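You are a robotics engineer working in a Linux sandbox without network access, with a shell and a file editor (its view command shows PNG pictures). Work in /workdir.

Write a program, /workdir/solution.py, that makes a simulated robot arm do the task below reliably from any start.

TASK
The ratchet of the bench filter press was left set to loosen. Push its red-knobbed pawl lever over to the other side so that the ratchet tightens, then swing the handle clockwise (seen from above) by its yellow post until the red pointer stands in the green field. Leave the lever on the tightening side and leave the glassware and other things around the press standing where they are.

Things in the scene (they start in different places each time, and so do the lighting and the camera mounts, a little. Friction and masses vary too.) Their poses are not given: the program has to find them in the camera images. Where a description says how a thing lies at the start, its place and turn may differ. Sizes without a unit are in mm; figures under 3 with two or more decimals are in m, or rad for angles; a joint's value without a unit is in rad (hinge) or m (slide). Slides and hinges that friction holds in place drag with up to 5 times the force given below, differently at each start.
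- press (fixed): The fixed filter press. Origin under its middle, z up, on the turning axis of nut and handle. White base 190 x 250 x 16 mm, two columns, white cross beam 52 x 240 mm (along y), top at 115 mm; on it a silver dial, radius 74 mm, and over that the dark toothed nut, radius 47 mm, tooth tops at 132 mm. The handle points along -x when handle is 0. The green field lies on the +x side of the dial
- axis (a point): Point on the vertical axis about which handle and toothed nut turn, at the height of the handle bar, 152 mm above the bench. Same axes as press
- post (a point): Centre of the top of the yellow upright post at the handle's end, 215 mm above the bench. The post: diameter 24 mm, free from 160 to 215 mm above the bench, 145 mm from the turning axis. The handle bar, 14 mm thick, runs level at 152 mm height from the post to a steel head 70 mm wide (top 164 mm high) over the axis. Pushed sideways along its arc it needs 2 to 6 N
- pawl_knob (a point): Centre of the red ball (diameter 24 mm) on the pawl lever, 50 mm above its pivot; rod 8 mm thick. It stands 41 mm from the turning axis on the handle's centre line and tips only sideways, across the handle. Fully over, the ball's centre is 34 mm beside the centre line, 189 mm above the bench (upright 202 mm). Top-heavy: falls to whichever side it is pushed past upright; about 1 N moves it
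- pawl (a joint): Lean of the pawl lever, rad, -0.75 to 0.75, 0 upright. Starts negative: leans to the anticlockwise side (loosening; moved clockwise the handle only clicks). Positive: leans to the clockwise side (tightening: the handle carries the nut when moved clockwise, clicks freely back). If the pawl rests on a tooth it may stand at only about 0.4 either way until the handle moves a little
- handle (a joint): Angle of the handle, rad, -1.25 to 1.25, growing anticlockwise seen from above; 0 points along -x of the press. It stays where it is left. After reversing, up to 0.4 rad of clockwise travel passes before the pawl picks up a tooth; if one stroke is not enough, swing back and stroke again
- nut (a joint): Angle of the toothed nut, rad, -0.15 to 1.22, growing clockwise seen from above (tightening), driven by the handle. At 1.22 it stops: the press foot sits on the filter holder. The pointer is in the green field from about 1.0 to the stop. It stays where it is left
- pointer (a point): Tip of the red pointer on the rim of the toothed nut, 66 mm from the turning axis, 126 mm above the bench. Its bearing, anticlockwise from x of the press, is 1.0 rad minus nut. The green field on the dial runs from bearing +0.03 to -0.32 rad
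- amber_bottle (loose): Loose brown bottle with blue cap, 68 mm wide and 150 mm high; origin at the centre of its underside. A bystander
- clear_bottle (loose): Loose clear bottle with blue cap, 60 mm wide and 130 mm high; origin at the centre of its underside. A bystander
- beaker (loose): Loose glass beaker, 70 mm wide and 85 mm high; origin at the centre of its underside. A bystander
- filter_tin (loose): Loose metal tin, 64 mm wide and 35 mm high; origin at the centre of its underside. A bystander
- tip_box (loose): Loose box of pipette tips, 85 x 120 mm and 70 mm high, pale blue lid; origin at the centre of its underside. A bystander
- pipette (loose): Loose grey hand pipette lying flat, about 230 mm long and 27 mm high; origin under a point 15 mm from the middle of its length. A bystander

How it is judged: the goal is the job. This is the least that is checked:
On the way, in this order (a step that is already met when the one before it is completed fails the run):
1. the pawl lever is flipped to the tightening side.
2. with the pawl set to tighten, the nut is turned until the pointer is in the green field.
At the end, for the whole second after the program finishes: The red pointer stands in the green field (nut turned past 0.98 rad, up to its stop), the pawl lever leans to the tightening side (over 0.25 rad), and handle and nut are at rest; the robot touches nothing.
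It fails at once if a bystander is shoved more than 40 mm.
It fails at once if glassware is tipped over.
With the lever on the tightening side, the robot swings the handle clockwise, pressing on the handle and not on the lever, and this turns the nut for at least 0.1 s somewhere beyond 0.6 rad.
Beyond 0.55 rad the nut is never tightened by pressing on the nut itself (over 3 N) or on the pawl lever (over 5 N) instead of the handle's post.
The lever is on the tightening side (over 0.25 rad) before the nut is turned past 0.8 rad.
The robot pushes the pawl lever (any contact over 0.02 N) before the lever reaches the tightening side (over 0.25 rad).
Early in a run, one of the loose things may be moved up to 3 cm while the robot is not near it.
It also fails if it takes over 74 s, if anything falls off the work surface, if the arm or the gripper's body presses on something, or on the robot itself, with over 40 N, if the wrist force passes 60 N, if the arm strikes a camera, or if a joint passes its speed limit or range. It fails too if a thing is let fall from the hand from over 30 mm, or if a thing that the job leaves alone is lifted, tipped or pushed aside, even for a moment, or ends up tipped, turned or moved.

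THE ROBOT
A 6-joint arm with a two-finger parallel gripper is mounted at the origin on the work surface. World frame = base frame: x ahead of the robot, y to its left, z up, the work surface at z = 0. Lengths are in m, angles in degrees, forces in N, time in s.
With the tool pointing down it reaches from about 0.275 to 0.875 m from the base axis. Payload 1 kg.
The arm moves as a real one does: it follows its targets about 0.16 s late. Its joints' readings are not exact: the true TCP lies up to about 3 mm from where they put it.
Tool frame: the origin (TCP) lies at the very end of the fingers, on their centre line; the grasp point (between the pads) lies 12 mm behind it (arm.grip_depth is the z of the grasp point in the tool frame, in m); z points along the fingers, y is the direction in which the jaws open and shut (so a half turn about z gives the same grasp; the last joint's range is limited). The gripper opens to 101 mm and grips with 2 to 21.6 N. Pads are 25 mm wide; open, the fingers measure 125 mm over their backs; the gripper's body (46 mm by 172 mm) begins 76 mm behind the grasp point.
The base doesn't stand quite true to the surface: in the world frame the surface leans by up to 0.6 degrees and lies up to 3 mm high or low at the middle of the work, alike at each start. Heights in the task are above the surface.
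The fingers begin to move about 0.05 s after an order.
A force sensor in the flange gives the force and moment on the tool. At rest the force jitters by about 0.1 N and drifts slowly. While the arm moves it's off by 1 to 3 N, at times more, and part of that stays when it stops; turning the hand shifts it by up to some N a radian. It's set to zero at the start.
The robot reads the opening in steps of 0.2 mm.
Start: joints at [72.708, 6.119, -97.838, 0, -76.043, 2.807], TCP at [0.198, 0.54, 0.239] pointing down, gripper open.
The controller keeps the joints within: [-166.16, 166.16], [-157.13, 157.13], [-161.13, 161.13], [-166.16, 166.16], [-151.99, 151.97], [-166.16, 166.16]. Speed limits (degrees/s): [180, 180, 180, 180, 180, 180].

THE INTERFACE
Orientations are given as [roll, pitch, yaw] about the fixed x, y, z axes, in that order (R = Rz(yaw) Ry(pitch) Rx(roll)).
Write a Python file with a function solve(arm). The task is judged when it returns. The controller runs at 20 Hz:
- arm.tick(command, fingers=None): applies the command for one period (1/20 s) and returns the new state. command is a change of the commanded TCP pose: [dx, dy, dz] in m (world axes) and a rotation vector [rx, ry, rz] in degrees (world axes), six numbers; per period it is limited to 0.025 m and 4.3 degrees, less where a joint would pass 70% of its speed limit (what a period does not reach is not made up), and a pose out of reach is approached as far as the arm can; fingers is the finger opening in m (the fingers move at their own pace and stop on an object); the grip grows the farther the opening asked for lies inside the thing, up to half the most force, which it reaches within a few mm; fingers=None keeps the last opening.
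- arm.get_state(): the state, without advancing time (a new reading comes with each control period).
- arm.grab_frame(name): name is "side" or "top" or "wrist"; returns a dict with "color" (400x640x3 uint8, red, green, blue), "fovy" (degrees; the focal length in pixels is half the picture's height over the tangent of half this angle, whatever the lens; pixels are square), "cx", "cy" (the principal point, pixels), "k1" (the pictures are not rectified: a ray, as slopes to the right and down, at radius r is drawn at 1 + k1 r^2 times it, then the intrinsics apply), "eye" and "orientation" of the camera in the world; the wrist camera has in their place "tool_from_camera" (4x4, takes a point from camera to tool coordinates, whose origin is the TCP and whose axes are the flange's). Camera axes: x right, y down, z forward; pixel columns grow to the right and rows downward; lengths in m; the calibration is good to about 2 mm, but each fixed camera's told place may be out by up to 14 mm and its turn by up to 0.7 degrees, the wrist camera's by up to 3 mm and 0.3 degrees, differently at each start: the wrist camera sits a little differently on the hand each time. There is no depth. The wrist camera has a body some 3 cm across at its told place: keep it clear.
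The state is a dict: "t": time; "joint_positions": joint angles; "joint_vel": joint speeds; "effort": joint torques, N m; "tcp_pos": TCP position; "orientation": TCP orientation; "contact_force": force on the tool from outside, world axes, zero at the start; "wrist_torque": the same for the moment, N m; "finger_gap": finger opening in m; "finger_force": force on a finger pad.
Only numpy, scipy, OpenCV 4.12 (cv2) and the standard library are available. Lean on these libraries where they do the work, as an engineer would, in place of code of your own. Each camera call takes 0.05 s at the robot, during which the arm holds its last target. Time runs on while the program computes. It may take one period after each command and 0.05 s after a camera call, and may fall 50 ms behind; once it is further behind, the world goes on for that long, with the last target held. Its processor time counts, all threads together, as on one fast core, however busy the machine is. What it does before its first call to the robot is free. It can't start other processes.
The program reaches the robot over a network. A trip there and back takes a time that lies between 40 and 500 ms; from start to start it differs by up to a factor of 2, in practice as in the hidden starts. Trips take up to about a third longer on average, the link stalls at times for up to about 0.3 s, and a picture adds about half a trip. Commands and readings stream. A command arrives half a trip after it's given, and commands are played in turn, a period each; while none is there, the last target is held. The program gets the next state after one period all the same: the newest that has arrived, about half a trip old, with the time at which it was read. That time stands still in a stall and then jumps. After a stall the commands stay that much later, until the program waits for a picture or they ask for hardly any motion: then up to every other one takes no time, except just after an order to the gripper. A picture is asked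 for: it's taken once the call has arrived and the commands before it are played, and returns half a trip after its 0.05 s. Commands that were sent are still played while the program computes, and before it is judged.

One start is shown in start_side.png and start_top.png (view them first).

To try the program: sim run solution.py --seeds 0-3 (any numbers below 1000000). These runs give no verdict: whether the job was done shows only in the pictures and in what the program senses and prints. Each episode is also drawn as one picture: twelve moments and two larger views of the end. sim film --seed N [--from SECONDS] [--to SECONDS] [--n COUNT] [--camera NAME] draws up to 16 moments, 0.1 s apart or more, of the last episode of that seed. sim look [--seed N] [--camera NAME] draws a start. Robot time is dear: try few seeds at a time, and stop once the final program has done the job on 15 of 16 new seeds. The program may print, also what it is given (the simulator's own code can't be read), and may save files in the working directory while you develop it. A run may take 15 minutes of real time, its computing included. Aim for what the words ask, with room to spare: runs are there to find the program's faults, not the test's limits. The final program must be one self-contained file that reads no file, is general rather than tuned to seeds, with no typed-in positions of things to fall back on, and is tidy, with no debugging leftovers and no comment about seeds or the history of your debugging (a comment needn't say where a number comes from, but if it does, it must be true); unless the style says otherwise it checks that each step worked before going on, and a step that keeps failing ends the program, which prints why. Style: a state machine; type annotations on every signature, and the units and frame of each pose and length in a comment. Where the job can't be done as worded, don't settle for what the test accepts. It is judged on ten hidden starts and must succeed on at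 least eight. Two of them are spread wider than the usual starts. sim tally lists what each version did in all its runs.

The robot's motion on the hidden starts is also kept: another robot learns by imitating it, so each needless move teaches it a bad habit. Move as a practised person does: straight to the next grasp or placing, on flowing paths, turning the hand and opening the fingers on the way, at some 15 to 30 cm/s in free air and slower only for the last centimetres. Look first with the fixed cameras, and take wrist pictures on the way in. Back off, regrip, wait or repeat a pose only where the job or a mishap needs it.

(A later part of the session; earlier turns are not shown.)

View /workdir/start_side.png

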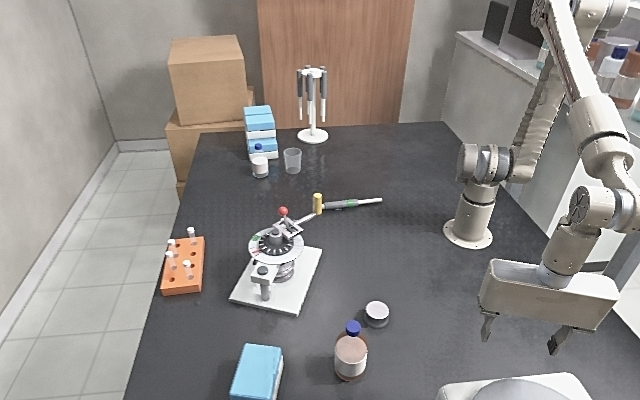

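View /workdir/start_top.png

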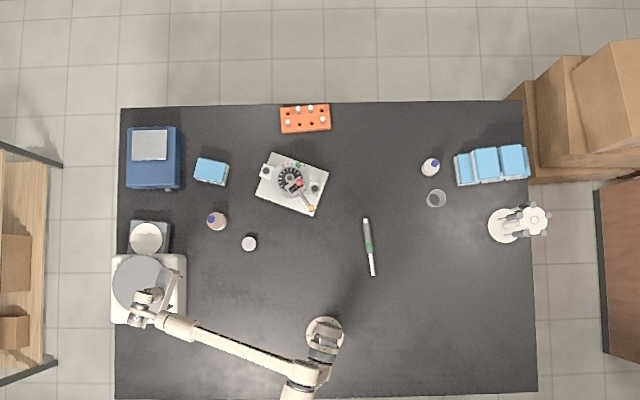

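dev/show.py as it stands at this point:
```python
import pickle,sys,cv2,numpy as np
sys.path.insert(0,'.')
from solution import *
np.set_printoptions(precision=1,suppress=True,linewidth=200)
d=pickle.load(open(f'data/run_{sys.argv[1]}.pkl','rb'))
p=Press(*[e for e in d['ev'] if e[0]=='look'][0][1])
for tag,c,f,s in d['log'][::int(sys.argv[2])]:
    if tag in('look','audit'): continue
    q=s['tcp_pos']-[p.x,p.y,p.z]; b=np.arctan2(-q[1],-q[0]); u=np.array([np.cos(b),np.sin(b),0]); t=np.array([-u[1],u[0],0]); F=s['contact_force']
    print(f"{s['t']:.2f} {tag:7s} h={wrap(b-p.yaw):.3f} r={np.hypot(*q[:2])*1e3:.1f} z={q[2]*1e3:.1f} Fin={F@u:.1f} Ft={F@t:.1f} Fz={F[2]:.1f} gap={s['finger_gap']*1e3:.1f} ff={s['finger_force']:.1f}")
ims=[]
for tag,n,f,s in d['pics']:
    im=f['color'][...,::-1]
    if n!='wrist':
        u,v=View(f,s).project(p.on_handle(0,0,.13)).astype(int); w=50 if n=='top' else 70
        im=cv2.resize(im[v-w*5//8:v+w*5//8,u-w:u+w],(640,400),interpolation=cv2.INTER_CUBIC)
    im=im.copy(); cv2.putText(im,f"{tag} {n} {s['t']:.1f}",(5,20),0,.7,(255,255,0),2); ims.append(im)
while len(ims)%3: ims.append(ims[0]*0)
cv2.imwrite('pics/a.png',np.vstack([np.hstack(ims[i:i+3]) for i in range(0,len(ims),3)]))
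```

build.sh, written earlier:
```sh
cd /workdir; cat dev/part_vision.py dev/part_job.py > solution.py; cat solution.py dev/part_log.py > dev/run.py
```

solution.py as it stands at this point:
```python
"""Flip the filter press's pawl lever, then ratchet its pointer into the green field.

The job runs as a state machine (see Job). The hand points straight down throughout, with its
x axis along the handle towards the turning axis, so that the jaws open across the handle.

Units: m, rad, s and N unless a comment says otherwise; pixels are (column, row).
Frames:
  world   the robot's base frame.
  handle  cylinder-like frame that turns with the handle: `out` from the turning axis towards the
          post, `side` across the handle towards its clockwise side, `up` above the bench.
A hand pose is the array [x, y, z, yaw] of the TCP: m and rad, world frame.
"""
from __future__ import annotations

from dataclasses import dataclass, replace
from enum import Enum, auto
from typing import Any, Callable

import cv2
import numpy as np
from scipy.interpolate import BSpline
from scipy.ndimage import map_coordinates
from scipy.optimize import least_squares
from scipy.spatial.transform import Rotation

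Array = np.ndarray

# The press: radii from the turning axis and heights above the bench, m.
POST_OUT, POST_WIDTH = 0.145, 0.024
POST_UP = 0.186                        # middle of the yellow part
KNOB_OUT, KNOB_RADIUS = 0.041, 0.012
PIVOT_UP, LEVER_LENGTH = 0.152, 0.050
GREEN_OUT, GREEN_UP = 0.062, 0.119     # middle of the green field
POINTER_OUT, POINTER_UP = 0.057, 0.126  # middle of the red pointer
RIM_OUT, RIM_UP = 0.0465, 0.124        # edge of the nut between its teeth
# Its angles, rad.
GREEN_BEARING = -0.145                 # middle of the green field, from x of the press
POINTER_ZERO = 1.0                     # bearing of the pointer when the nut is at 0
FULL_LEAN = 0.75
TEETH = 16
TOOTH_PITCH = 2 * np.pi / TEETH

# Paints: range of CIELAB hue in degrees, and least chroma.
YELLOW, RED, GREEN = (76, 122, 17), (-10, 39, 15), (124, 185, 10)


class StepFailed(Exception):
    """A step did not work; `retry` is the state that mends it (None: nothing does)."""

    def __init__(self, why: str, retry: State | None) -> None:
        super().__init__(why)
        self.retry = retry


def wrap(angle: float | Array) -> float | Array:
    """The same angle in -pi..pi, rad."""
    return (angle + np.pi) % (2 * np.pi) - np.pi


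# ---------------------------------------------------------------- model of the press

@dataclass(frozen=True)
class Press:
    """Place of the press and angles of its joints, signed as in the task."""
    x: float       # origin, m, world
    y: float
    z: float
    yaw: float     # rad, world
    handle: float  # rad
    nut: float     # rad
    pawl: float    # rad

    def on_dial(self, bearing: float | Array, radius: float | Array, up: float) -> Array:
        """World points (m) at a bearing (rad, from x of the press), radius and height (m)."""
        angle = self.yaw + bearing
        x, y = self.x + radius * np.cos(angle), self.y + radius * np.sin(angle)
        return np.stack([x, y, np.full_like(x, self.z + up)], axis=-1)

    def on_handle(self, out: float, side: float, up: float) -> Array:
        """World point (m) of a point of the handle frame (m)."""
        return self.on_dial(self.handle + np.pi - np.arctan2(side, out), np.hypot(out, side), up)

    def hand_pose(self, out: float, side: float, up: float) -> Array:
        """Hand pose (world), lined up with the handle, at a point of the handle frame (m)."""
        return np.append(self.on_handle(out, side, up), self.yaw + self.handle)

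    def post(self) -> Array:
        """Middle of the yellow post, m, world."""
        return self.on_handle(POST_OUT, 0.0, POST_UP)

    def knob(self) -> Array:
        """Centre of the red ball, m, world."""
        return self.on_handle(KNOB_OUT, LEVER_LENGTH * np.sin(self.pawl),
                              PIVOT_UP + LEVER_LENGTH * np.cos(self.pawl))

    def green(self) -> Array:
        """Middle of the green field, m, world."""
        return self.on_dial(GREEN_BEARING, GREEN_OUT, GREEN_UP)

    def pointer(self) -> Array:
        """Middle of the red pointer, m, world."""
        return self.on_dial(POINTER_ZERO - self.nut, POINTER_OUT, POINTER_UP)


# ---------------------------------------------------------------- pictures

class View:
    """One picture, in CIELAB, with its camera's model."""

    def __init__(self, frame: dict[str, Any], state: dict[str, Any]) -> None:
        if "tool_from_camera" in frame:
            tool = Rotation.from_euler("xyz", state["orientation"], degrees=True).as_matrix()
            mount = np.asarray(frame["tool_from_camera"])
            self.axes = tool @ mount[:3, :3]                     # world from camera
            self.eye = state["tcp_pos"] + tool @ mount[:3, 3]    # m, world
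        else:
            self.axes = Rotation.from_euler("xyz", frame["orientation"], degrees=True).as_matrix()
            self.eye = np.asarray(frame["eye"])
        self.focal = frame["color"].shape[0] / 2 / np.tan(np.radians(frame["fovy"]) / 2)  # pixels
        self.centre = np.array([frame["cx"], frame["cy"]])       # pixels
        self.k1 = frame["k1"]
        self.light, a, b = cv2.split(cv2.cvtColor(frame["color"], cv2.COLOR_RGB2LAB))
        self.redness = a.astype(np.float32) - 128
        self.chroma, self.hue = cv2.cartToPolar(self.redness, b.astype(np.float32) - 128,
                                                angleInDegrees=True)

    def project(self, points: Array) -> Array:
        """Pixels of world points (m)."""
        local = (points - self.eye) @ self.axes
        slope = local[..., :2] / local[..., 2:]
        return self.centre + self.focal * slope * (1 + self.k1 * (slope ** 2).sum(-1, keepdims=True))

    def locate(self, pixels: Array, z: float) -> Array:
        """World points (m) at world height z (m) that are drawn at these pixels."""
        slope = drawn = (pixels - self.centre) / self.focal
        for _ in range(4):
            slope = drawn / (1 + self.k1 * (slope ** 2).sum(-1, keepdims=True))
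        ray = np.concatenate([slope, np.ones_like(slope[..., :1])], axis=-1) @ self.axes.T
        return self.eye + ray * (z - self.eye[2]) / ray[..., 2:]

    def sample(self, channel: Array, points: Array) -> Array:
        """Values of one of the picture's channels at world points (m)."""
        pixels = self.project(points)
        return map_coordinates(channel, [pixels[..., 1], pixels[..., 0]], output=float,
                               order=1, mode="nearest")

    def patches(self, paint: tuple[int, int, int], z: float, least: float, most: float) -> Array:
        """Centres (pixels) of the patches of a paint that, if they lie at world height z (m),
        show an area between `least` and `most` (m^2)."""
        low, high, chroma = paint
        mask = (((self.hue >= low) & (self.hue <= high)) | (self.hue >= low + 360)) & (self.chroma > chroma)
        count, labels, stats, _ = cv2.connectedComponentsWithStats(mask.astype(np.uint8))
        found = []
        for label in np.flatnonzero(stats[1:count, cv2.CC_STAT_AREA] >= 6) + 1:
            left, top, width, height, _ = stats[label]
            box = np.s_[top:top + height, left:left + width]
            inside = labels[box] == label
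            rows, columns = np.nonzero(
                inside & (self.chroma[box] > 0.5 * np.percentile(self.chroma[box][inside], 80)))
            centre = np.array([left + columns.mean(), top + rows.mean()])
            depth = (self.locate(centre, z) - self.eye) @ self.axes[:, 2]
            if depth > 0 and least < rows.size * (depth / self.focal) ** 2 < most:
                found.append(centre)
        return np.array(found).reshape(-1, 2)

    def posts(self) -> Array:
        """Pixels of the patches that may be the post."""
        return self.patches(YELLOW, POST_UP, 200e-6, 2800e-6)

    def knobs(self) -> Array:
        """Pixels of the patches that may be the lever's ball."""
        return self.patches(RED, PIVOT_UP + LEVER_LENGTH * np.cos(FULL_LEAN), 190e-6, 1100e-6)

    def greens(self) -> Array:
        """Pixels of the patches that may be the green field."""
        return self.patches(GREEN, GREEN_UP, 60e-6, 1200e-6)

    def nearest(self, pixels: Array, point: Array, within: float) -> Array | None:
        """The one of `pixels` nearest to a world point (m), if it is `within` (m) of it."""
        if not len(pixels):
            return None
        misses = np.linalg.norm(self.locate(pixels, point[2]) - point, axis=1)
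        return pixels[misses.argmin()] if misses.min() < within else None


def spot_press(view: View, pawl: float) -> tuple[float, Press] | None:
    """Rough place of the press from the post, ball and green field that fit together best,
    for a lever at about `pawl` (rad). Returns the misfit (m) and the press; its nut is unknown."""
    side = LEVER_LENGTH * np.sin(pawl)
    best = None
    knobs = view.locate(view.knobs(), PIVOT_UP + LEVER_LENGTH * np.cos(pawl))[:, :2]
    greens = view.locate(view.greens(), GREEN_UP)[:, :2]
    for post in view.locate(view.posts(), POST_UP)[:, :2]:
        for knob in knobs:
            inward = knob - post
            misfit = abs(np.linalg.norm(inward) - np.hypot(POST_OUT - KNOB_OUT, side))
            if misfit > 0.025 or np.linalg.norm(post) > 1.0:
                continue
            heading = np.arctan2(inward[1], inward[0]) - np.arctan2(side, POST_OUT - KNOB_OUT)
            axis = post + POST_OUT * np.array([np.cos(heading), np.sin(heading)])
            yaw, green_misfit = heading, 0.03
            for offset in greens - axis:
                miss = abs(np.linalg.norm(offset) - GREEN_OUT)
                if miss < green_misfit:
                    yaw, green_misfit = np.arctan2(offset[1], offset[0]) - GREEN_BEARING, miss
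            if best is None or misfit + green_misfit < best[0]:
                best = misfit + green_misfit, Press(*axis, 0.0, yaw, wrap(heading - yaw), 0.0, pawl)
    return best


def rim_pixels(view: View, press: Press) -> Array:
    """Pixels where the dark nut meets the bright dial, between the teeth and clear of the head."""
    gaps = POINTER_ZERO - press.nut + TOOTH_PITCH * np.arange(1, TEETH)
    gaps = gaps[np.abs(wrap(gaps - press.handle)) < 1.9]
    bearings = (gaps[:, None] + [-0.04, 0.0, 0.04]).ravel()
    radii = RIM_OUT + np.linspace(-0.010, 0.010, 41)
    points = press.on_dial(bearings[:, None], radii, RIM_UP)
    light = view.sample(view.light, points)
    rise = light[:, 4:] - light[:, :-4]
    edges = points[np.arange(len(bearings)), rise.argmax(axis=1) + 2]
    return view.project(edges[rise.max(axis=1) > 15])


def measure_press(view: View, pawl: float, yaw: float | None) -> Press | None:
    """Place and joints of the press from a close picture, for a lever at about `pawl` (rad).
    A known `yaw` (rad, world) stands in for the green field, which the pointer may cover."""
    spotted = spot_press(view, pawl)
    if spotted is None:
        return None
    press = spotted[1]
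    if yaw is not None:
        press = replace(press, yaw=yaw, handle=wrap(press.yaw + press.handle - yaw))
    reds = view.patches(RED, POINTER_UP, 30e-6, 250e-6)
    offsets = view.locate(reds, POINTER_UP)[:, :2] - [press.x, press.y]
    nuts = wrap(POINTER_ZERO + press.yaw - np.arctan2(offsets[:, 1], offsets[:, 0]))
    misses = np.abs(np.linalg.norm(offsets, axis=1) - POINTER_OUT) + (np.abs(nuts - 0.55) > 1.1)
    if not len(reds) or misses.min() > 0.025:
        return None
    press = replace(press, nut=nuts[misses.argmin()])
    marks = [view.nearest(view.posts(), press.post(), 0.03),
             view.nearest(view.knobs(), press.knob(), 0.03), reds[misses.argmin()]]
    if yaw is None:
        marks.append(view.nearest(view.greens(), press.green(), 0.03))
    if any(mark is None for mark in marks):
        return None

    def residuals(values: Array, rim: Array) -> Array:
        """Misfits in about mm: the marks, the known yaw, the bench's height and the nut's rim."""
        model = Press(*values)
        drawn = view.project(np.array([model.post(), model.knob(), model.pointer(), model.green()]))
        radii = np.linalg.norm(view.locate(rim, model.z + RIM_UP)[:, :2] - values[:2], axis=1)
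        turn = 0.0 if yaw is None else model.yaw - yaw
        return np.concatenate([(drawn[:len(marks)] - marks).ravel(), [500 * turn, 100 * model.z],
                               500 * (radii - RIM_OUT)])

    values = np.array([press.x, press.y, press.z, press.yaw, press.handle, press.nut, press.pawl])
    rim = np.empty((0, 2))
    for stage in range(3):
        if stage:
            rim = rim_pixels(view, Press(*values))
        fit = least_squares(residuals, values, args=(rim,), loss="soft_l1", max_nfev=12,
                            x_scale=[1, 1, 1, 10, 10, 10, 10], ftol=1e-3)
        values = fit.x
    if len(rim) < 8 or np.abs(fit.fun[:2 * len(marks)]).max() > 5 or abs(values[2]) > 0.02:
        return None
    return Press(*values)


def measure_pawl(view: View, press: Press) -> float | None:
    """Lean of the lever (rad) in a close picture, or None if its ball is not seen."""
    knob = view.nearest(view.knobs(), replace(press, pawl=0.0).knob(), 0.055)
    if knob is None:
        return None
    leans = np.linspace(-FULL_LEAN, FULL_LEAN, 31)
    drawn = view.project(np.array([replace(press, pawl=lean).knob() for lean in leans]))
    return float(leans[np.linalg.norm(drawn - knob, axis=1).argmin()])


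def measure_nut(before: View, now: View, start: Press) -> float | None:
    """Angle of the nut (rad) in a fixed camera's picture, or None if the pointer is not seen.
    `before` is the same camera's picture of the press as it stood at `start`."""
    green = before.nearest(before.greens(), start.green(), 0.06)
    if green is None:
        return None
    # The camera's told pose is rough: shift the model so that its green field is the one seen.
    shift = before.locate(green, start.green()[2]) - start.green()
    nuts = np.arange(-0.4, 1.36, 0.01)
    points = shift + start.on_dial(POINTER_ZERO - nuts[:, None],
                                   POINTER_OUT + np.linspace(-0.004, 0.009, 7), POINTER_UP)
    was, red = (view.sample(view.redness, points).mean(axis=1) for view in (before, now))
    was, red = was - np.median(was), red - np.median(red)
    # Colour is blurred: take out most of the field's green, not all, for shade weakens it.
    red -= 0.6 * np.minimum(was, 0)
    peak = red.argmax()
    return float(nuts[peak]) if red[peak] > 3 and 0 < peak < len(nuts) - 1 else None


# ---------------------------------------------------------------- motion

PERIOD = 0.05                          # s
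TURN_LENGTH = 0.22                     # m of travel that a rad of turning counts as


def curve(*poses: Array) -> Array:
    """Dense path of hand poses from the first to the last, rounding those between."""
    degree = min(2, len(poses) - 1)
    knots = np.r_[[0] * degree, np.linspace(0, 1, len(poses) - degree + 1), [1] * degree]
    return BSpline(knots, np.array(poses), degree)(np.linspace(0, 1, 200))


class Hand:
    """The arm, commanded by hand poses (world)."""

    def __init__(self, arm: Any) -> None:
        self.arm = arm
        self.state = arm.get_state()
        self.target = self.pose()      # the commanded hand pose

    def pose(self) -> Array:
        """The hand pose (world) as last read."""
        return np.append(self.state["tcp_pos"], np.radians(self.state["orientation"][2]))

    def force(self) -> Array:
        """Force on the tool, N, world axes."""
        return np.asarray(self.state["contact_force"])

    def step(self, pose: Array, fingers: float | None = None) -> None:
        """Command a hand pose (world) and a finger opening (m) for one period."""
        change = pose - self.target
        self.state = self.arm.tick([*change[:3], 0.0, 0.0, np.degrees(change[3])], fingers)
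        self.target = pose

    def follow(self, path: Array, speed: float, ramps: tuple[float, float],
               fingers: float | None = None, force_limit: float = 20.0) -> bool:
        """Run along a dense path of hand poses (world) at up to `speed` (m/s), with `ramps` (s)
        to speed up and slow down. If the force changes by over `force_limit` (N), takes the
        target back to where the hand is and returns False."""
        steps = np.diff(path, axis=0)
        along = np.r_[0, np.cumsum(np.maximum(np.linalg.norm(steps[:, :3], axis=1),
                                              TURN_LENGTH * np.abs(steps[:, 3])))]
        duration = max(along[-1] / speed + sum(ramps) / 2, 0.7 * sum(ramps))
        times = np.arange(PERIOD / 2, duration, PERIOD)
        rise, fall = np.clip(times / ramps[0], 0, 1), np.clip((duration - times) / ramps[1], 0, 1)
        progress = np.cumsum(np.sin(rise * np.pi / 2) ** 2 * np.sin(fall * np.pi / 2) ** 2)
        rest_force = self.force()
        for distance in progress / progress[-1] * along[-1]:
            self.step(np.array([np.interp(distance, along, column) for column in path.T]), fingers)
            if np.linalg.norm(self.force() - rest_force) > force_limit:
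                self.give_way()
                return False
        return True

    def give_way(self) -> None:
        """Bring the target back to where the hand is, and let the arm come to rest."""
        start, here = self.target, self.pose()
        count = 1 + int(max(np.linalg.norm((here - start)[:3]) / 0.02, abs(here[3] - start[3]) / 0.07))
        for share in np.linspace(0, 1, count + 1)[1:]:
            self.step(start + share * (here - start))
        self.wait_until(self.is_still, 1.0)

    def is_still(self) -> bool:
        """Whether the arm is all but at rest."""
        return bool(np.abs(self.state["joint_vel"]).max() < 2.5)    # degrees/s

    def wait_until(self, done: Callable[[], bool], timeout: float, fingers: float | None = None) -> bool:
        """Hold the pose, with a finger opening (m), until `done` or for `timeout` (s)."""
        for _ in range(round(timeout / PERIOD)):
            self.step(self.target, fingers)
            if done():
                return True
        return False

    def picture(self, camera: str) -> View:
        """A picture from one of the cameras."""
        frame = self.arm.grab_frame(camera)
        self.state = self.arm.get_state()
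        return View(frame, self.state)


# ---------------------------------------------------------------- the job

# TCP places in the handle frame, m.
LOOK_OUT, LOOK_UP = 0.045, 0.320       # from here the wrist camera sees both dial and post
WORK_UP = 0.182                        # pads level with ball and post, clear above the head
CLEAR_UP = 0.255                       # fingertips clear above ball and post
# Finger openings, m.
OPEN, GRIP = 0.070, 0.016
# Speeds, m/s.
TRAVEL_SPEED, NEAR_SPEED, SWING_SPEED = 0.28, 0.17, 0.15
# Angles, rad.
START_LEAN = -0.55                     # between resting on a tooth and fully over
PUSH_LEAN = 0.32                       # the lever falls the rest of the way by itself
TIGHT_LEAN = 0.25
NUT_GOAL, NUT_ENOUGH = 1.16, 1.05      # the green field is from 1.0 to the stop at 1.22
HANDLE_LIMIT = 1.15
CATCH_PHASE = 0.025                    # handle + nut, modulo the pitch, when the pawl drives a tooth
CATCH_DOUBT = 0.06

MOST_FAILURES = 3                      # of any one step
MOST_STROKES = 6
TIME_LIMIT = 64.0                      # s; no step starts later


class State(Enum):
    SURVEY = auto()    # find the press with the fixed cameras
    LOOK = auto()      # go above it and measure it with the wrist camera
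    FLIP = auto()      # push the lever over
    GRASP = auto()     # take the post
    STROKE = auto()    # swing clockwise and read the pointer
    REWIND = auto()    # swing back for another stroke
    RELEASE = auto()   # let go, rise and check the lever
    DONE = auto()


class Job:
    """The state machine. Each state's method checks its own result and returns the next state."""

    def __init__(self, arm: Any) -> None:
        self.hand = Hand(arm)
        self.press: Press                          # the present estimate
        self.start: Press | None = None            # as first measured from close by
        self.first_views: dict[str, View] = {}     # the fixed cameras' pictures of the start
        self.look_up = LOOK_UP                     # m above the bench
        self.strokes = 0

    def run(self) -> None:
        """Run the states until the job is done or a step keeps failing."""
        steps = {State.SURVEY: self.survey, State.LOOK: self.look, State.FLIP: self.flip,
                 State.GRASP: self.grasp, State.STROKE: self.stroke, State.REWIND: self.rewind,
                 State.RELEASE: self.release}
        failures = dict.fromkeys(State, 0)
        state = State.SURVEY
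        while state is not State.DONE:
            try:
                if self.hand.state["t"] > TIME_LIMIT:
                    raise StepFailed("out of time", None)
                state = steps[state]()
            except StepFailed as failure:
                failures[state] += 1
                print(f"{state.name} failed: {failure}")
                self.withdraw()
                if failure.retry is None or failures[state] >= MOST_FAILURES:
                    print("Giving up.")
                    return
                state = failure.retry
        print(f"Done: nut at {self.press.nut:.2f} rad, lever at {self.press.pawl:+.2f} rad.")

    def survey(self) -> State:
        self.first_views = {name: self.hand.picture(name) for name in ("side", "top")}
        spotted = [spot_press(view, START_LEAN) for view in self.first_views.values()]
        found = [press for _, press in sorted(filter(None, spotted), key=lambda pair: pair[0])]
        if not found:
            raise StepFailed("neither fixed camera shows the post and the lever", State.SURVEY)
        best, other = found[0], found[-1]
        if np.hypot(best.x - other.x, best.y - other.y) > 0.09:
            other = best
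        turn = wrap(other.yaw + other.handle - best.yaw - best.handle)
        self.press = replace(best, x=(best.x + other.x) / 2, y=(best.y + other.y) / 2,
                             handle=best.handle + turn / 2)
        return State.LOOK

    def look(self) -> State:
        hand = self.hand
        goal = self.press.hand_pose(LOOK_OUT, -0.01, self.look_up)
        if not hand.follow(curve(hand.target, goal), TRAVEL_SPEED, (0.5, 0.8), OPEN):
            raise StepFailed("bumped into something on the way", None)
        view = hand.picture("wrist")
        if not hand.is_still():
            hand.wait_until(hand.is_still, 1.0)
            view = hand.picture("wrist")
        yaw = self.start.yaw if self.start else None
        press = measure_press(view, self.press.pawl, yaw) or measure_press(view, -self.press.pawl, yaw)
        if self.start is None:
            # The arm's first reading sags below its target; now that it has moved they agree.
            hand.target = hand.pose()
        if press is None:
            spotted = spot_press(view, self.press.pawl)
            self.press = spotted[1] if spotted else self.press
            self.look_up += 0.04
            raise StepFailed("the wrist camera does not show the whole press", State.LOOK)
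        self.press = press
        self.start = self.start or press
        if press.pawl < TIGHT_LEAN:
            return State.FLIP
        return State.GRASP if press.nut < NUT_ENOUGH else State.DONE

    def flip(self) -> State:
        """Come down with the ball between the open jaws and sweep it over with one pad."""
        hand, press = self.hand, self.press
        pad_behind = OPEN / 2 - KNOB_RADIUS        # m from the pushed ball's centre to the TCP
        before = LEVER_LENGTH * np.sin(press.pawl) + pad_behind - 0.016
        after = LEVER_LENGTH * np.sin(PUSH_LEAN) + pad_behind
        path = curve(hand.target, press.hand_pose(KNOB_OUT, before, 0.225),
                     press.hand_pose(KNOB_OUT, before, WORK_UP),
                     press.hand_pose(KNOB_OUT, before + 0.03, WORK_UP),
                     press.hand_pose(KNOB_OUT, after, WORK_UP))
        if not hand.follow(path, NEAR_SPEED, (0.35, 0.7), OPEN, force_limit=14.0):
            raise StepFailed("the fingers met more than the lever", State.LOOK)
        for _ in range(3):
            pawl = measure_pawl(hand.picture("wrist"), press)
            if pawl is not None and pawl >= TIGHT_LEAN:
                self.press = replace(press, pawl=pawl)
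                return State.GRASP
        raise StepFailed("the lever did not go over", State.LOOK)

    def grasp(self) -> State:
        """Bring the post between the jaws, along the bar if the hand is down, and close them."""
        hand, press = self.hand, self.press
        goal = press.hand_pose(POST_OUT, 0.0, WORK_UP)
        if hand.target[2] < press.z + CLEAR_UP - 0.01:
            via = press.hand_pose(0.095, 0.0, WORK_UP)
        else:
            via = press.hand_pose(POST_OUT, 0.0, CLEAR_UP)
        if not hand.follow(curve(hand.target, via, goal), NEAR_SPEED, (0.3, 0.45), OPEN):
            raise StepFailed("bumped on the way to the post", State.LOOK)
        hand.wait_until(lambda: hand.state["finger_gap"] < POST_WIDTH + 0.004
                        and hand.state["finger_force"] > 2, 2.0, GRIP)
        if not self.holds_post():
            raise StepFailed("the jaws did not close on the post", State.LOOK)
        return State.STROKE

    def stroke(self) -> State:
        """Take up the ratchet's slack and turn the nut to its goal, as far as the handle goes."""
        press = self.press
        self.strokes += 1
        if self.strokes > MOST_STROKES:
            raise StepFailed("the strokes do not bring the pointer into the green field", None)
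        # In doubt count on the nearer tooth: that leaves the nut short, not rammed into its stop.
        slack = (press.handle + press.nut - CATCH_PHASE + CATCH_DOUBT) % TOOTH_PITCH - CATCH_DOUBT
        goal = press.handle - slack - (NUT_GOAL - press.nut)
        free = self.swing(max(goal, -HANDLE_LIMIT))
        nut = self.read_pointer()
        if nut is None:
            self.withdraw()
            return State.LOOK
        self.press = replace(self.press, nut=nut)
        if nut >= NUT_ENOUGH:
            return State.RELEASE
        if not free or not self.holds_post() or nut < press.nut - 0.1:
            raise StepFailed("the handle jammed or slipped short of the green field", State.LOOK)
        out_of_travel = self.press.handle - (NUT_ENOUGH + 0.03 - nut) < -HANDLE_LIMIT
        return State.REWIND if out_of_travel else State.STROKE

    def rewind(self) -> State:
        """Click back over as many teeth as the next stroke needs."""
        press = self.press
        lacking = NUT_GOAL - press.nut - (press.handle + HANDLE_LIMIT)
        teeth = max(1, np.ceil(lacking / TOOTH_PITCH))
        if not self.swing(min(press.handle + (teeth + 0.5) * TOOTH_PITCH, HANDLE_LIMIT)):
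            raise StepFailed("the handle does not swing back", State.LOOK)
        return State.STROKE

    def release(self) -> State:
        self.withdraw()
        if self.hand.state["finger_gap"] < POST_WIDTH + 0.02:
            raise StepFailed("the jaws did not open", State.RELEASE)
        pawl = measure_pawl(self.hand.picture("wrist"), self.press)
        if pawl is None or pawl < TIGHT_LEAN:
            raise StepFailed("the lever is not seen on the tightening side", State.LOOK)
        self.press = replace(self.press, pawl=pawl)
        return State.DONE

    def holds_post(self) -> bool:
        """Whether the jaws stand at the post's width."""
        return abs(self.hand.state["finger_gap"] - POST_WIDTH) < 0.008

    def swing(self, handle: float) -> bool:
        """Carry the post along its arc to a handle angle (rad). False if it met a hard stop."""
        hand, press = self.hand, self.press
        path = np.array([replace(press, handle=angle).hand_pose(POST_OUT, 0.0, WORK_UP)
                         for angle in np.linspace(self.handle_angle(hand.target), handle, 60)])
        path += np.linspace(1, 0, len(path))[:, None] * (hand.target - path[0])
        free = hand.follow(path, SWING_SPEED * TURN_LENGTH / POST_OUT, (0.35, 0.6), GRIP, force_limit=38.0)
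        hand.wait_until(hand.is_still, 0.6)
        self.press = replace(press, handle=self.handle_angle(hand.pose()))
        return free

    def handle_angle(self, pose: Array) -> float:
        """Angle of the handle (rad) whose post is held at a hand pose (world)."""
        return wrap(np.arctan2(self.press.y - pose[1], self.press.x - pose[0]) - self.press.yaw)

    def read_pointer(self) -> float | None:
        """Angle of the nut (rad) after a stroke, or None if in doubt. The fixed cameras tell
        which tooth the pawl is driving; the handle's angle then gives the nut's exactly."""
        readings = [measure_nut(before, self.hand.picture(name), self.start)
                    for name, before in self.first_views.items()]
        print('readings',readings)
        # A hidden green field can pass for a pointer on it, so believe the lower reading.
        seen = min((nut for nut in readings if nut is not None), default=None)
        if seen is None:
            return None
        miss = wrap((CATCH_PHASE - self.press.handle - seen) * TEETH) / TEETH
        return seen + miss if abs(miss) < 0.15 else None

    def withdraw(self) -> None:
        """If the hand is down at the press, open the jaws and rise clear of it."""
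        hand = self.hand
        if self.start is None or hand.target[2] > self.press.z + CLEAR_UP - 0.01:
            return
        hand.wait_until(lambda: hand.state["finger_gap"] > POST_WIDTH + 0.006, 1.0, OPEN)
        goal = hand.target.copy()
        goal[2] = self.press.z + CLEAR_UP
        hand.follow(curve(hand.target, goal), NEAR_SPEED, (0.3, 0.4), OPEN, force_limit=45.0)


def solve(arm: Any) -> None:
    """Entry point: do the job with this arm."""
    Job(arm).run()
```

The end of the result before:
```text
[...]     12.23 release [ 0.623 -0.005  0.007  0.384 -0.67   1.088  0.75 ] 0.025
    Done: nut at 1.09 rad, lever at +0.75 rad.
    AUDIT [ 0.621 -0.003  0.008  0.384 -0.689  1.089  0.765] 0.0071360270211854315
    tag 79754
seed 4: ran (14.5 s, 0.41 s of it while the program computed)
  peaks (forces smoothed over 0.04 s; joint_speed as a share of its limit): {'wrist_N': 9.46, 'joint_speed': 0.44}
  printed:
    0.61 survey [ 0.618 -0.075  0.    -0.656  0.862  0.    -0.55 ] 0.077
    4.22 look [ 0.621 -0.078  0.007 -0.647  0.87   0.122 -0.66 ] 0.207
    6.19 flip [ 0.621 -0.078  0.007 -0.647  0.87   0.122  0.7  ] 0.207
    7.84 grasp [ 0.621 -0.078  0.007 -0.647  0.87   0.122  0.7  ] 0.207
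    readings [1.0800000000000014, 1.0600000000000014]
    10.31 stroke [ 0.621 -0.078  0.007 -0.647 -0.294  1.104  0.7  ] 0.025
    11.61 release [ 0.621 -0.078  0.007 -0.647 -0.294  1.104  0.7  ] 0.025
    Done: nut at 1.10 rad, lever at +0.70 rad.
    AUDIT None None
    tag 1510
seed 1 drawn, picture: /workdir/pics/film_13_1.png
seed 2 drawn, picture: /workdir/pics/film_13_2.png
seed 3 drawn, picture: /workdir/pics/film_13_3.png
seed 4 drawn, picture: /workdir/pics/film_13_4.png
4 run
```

```bash
cd /workdir; python3 dev/show.py 1510 100 >/dev/null; cp pics/a.png pics/b.png; python3 dev/show.py 79754 100 > /dev/null
cat > dev/t2.py <<'E'
import pickle,sys,glob,cv2,numpy as np
sys.path.insert(0,'.')
from solution import *
for fn in sorted(glob.glob('data/run_*.pkl')):
    d=pickle.load(open(fn,'rb'))
    p=Press(*[e for e in d['ev'] if e[0]=='look'][0][1])
    B={n:View(f,s) for tag,n,f,s in d['pics'] if tag=='survey'}
    o=[]
    for tag,n,f,s in d['pics']:
        if n=='wrist' or tag not in('survey','stroke'): continue
        r=measure_nut(B[n],View(f,s),p)
        h=wrap(np.arctan2(p.y-s['tcp_pos'][1],p.x-s['tcp_pos'][0])-p.yaw)
        t=p.nut if tag=='survey' else (r or 1.1)+wrap((.025-h-(r or 1.1))*16)/16
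        o.append(f"{n}:{t:.2f}/"+('None' if r is None else f'{r-t:+.2f}'))
    print(fn,f'{p.yaw:.2f}',*o)
d=pickle.load(open('data/run_1510.pkl','rb')); tag,n,f,s=d['pics'][-1]; v=View(f,s)
print(v.posts(),v.knobs(),v.greens(),v.patches(RED,.126,1e-6,1),v.patches(RED,.126,30e-6,250e-6),spot_press(v,.6))
E
python3 dev/t2.py
```

View /workdir/pics/b.png

View /workdir/pics/a.png

```text
data/run_1510.pkl -0.65 side:0.12/-0.07 top:0.12/-0.02 side:1.11/-0.03 top:1.11/-0.05
data/run_48762.pkl -0.44 side:0.28/-0.08 top:0.28/-0.01 side:0.66/-0.10 side:1.20/-0.06 top:1.21/+0.00
data/run_58754.pkl -0.32 side:0.22/-0.08 top:0.22/-0.02 side:1.10/-0.08 top:1.10/-0.04
data/run_74541.pkl 0.43 side:0.13/-0.01 top:0.13/-0.01 side:0.73/-0.11 top:0.73/-0.03 side:1.10/-0.07 top:1.10/None
data/run_79754.pkl 0.38 side:0.13/-0.04 top:0.13/-0.02 side:0.70/-0.09 top:0.70/-0.03 side:1.09/-0.06 top:1.09/None
[[319.6557971  318.11865942]] [[274.7877095  184.89804469]] [[315.5875      42.6625    ]
 [298.5049505   44.97029703]
 [536.76645435 106.55626327]] [[307.34677419  53.91129032]
 [274.7877095  184.89804469]] [[307.34677419  53.91129032]] (np.float64(0.02283654858121019), Press(x=np.float64(0.6169178253555596), y=np.float64(-0.06719852407587985), z=0.0, yaw=np.float64(-0.5793456989375612), handle=np.float64(-0.35022652324172654), nut=0.0, pawl=0.6))
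```

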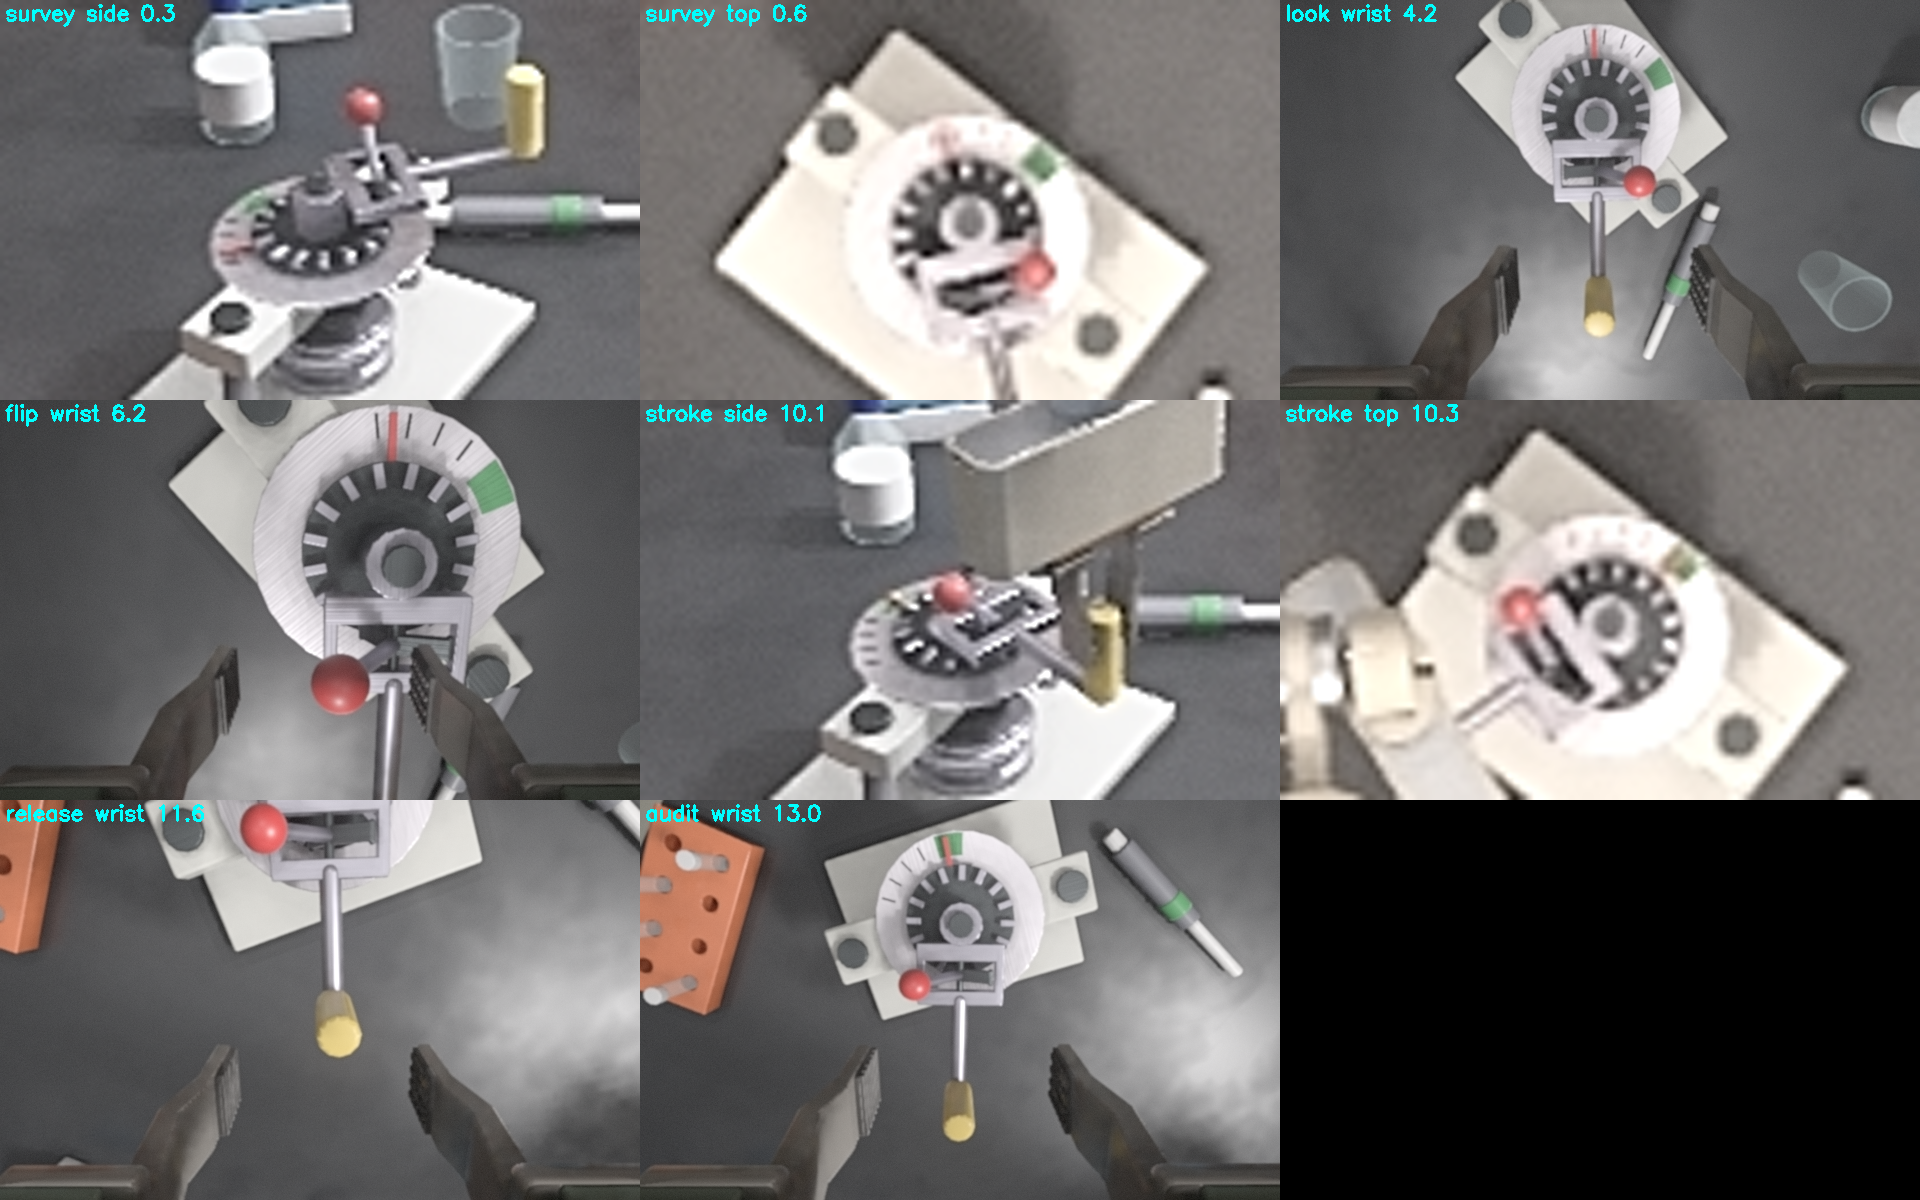

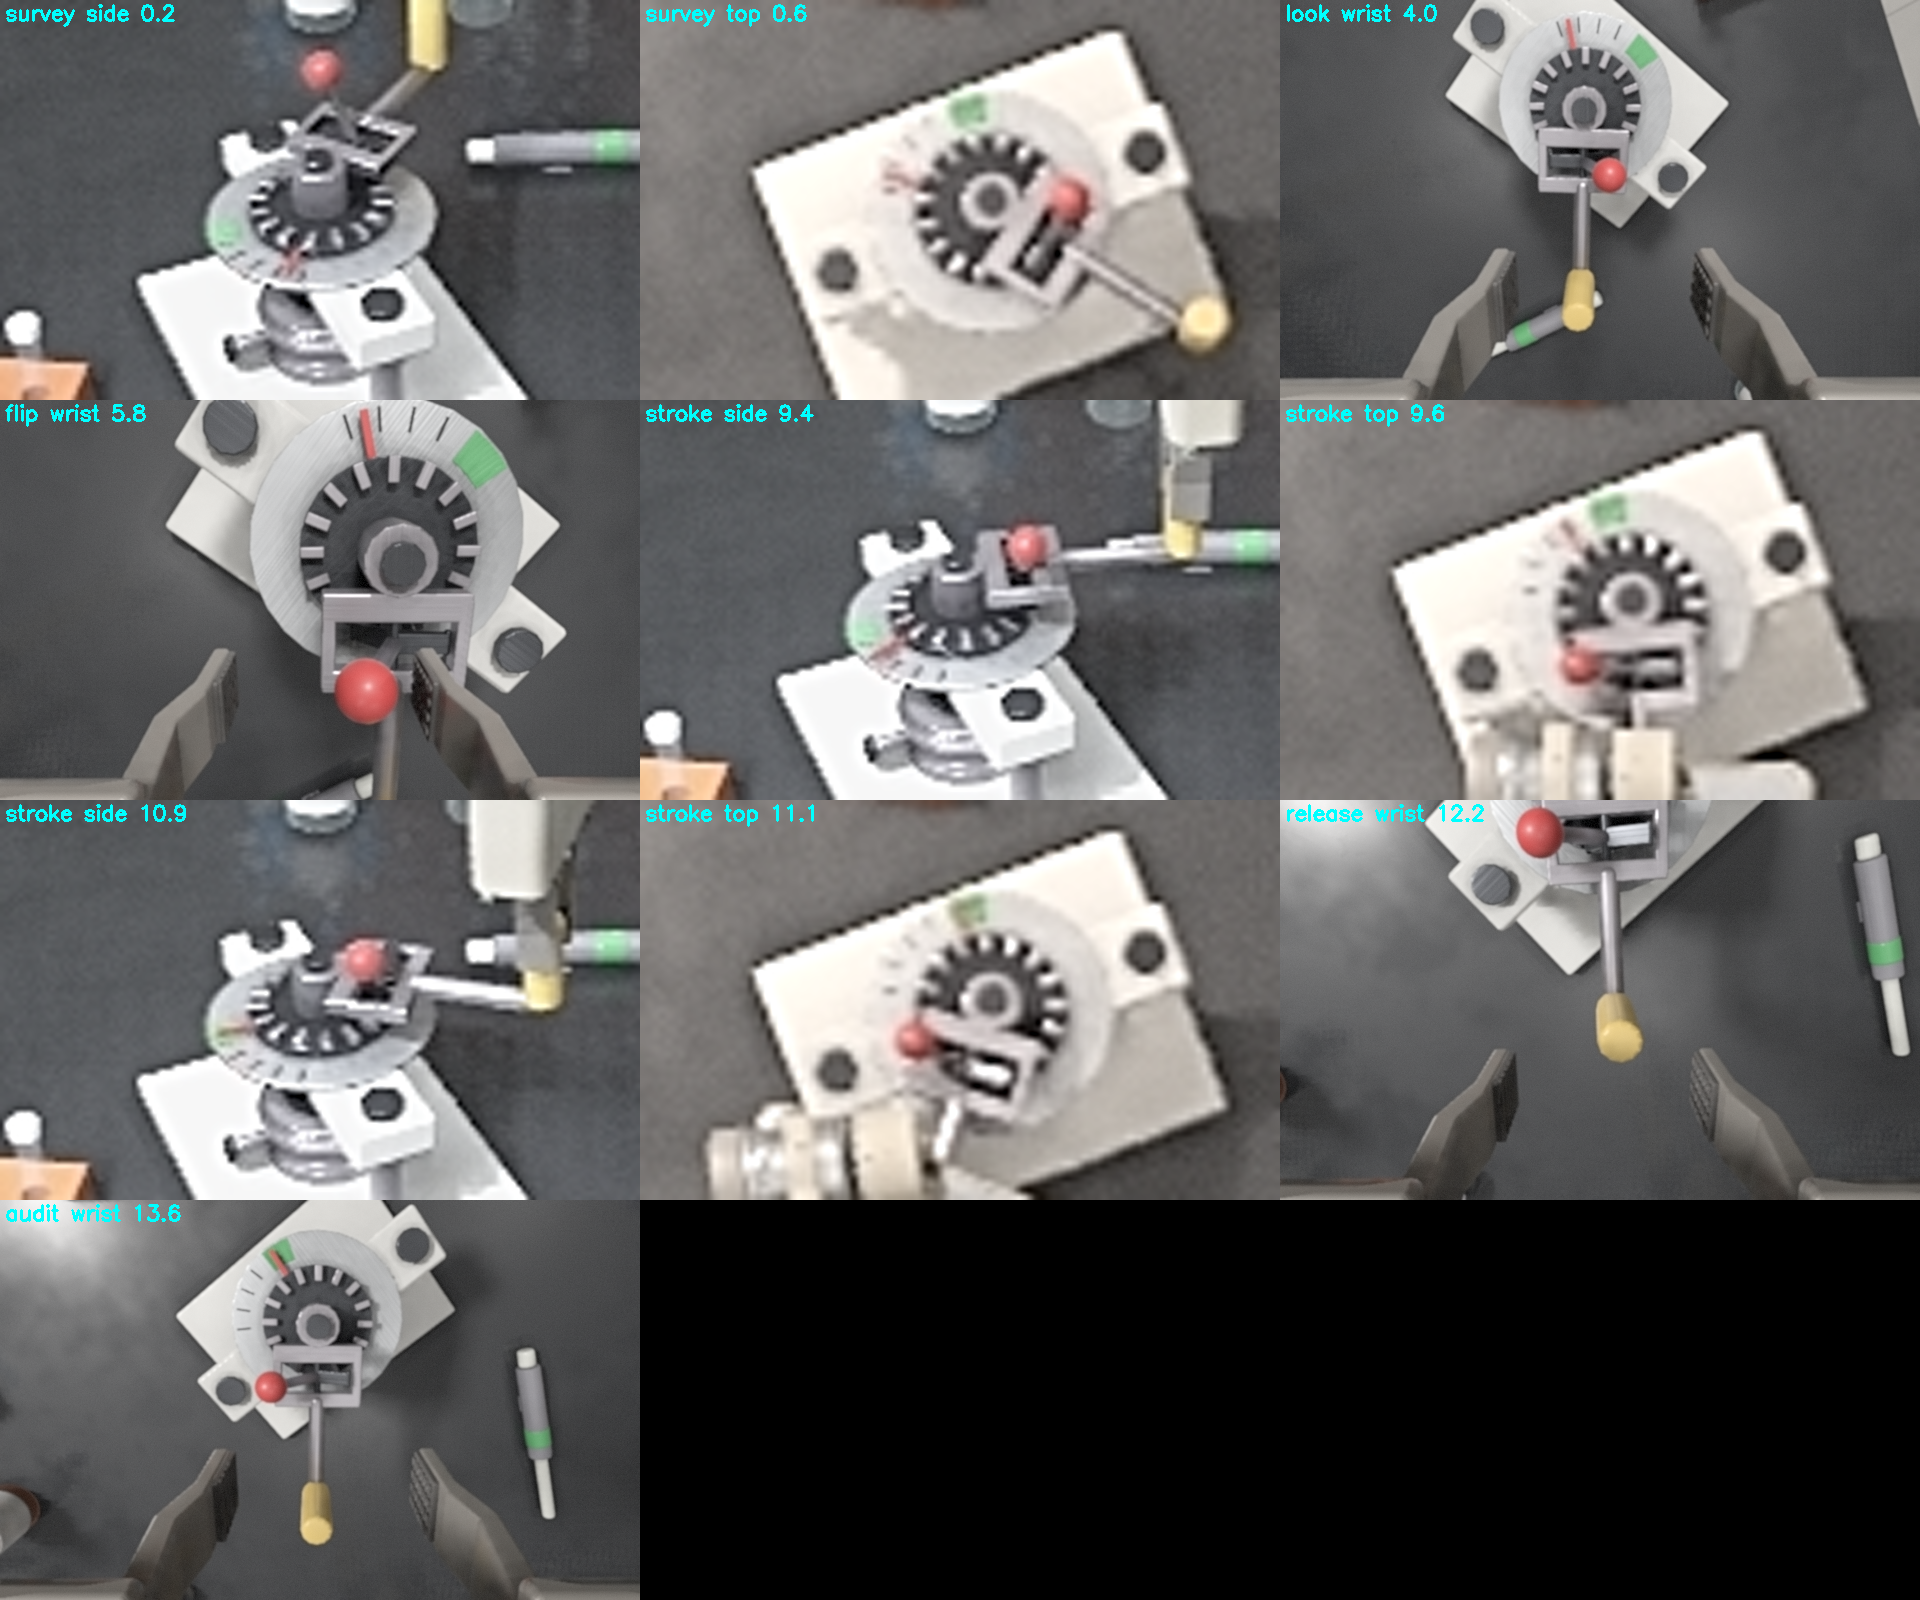

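```bash
cd /workdir; python3 - <<'E'
v=open('dev/part_vision.py').read()
v=v.replace('0.062, 0.119','0.062, 0.122')
v=v.replace('''YELLOW, RED, GREEN = (76, 122, 17), (-10, 39, 15), (124, 185, 10)''','''YELLOW, RED, GREEN = (72, 122, 17), (-10, 39, 15), (124, 185, 10)
THIN_RED = (-10, 60, 12)               # the pointer, which blends to orange over the green field''')
v=v.replace("view.patches(RED, POINTER_UP, 30e-6, 250e-6)","view.patches(THIN_RED, POINTER_UP, 25e-6, 280e-6)")
v=v.replace("np.linspace(-FULL_LEAN, FULL_LEAN, 31)","np.linspace(-FULL_LEAN, FULL_LEAN, 61)")
open('dev/part_vision.py','w').write(v)
j=open('dev/part_job.py').read()
j=j.replace('red -= 0.6 *','red -= 0.7 *').replace('red[peak] > 3 ','red[peak] > 2.5 ').replace('LOOK_OUT, LOOK_UP = 0.045','LOOK_OUT, LOOK_UP = 0.036')
open('dev/part_job.py','w').write(j)
E
sh dev/build.sh; cat > dev/t3.py <<'E'
import pickle,sys,glob,cv2,numpy as np
sys.path.insert(0,'.')
from solution import *
from dataclasses import astuple
np.set_printoptions(precision=3,suppress=True,linewidth=250)
for fn in sorted(glob.glob('data/run_*.pkl')):
    d=pickle.load(open(fn,'rb')); yaw=None
    for tag,n,f,s in d['pics']:
        if tag in('look','audit'):
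            p=measure_press(View(f,s),-.55 if yaw is None else .6,yaw); yaw=yaw or p.yaw
            print(fn,tag,p and np.array(astuple(p)),p and round((p.handle+p.nut)%TOOTH_PITCH,3))
E
python3 dev/t2.py | head -5; python3 dev/t3.py
cat solution.py > dev/exp.py; cat >> dev/exp.py <<'E'
def solve(arm):
    job=Job(arm); job.survey(); job.look(); job.flip(); job.grasp(); h=job.hand; p0=job.start
    b=job.first_views['side']; off=b.nearest(b.knobs(),p0.knob(),.06)-b.project(p0.knob())
    print('start phase',(p0.handle+p0.nut)%TOOTH_PITCH, job.press.pawl)
    a=p0.handle
    for i in range(30):
        a+=.016
        h.step(replace(p0,handle=a).hand_pose(POST_OUT,0,WORK_UP),GRIP); h.wait_until(lambda:False,.2)
        v=h.picture('side'); p=replace(p0,handle=job.handle_angle(h.pose()))
        k=v.nearest(v.knobs(),p.knob(),.1)-off; L=np.linspace(0,.8,81)
        e=np.linalg.norm(v.project(np.array([replace(p,pawl=l).knob() for l in L]))-k,axis=1)
        print(f'{p.handle:.3f} phase {(p.handle+p.nut)%TOOTH_PITCH:.3f} lean {L[e.argmin()]:.2f} {e.min():.1f}')
E
sim run dev/exp.py --seeds 3
```

```text
data/run_1510.pkl -0.65 side:0.12/+0.01 top:0.12/-0.01 side:1.11/+0.01 top:1.11/-0.05
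data/run_48762.pkl -0.44 side:0.28/+0.00 top:0.28/-0.01 side:0.66/-0.03 side:1.20/-0.02 top:1.21/+0.00
data/run_58754.pkl -0.32 side:0.22/-0.02 top:0.22/-0.02 side:1.10/-0.02 top:1.10/-0.03
data/run_74541.pkl 0.43 side:0.13/+0.01 top:0.13/+0.00 side:0.73/-0.06 top:0.73/-0.02 side:1.10/-0.02 top:1.10/-0.00
data/run_79754.pkl 0.38 side:0.13/-0.02 top:0.13/-0.02 side:0.70/-0.04 top:0.70/-0.02 side:1.09/+0.01 top:1.09/None
data/run_1510.pkl look [ 0.621 -0.078  0.007 -0.643  0.867  0.129 -0.663] 0.211
data/run_1510.pkl audit None None
data/run_48762.pkl look [ 0.585 -0.025  0.007 -0.43   0.95   0.284 -0.415] 0.056
data/run_48762.pkl look [ 0.585 -0.021  0.007 -0.43  -0.403  1.204  0.742] 0.015
data/run_48762.pkl audit [ 0.585 -0.02   0.007 -0.43  -0.401  1.201  0.739] 0.015
data/run_58754.pkl look [ 0.645 -0.082  0.005 -0.319  0.848  0.231 -0.394] 0.294
data/run_58754.pkl audit [ 0.643 -0.076  0.006 -0.319 -0.3    1.096  0.747] 0.01
data/run_74541.pkl look [ 0.678  0.005  0.008  0.439  0.722  0.134 -0.413] 0.071
data/run_74541.pkl audit [ 0.679  0.01   0.01   0.439 -0.691  1.103  0.731] 0.019
data/run_79754.pkl look [ 0.623 -0.005  0.007  0.384  0.642  0.135 -0.406] 0.384
data/run_79754.pkl audit [ 0.621 -0.003  0.008  0.384 -0.687  1.084  0.758] 0.004
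seed 3: ran (21.6 s, 0.33 s of it while the program computed)
  peaks (forces smoothed over 0.04 s; joint_speed as a share of its limit): {'wrist_N': 8.03, 'joint_speed': 0.19}
  printed:
    start phase 0.3841707549209048 0.42500000000000004
    0.649 phase 0.001 lean 0.41 0.1
    0.671 phase 0.023 lean 0.40 0.2
    0.688 phase 0.039 lean 0.41 0.0
    0.704 phase 0.055 lean 0.42 0.2
    0.720 phase 0.071 lean 0.42 0.2
    0.736 phase 0.087 lean 0.41 0.1
    0.752 phase 0.103 lean 0.41 0.1
    0.768 phase 0.119 lean 0.40 0.0
    0.784 phase 0.136 lean 0.40 0.1
    0.800 phase 0.152 lean 0.41 0.1
    0.816 phase 0.167 lean 0.47 0.1
    0.831 phase 0.183 lean 0.73 0.1
    0.847 phase 0.199 lean 0.69 0.2
    0.863 phase 0.214 lean 0.65 0.2
    0.879 phase 0.231 lean 0.63 0.2
    0.895 phase 0.247 lean 0.59 0.1
    0.911 phase 0.263 lean 0.57 0.1
    0.928 phase 0.279 lean 0.52 0.0
    0.943 phase 0.294 lean 0.51 0.1
    0.959 phase 0.311 lean 0.47 0.3
    0.975 phase 0.327 lean 0.46 0.4
    0.991 phase 0.343 lean 0.44 0.3
    1.007 phase 0.359 lean 0.43 0.3
    1.024 phase 0.375 lean 0.42 0.3
    1.039 phase 0.391 lean 0.42 0.3
    1.055 phase 0.014 lean 0.42 0.3
    1.071 phase 0.030 lean 0.43 0.3
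    1.087 phase 0.046 lean 0.42 0.3
    1.103 phase 0.062 lean 0.42 0.4
    1.118 phase 0.077 lean 0.42 0.3
seed 3 drawn, picture: /workdir/pics/film_14_3.png
1 run
```

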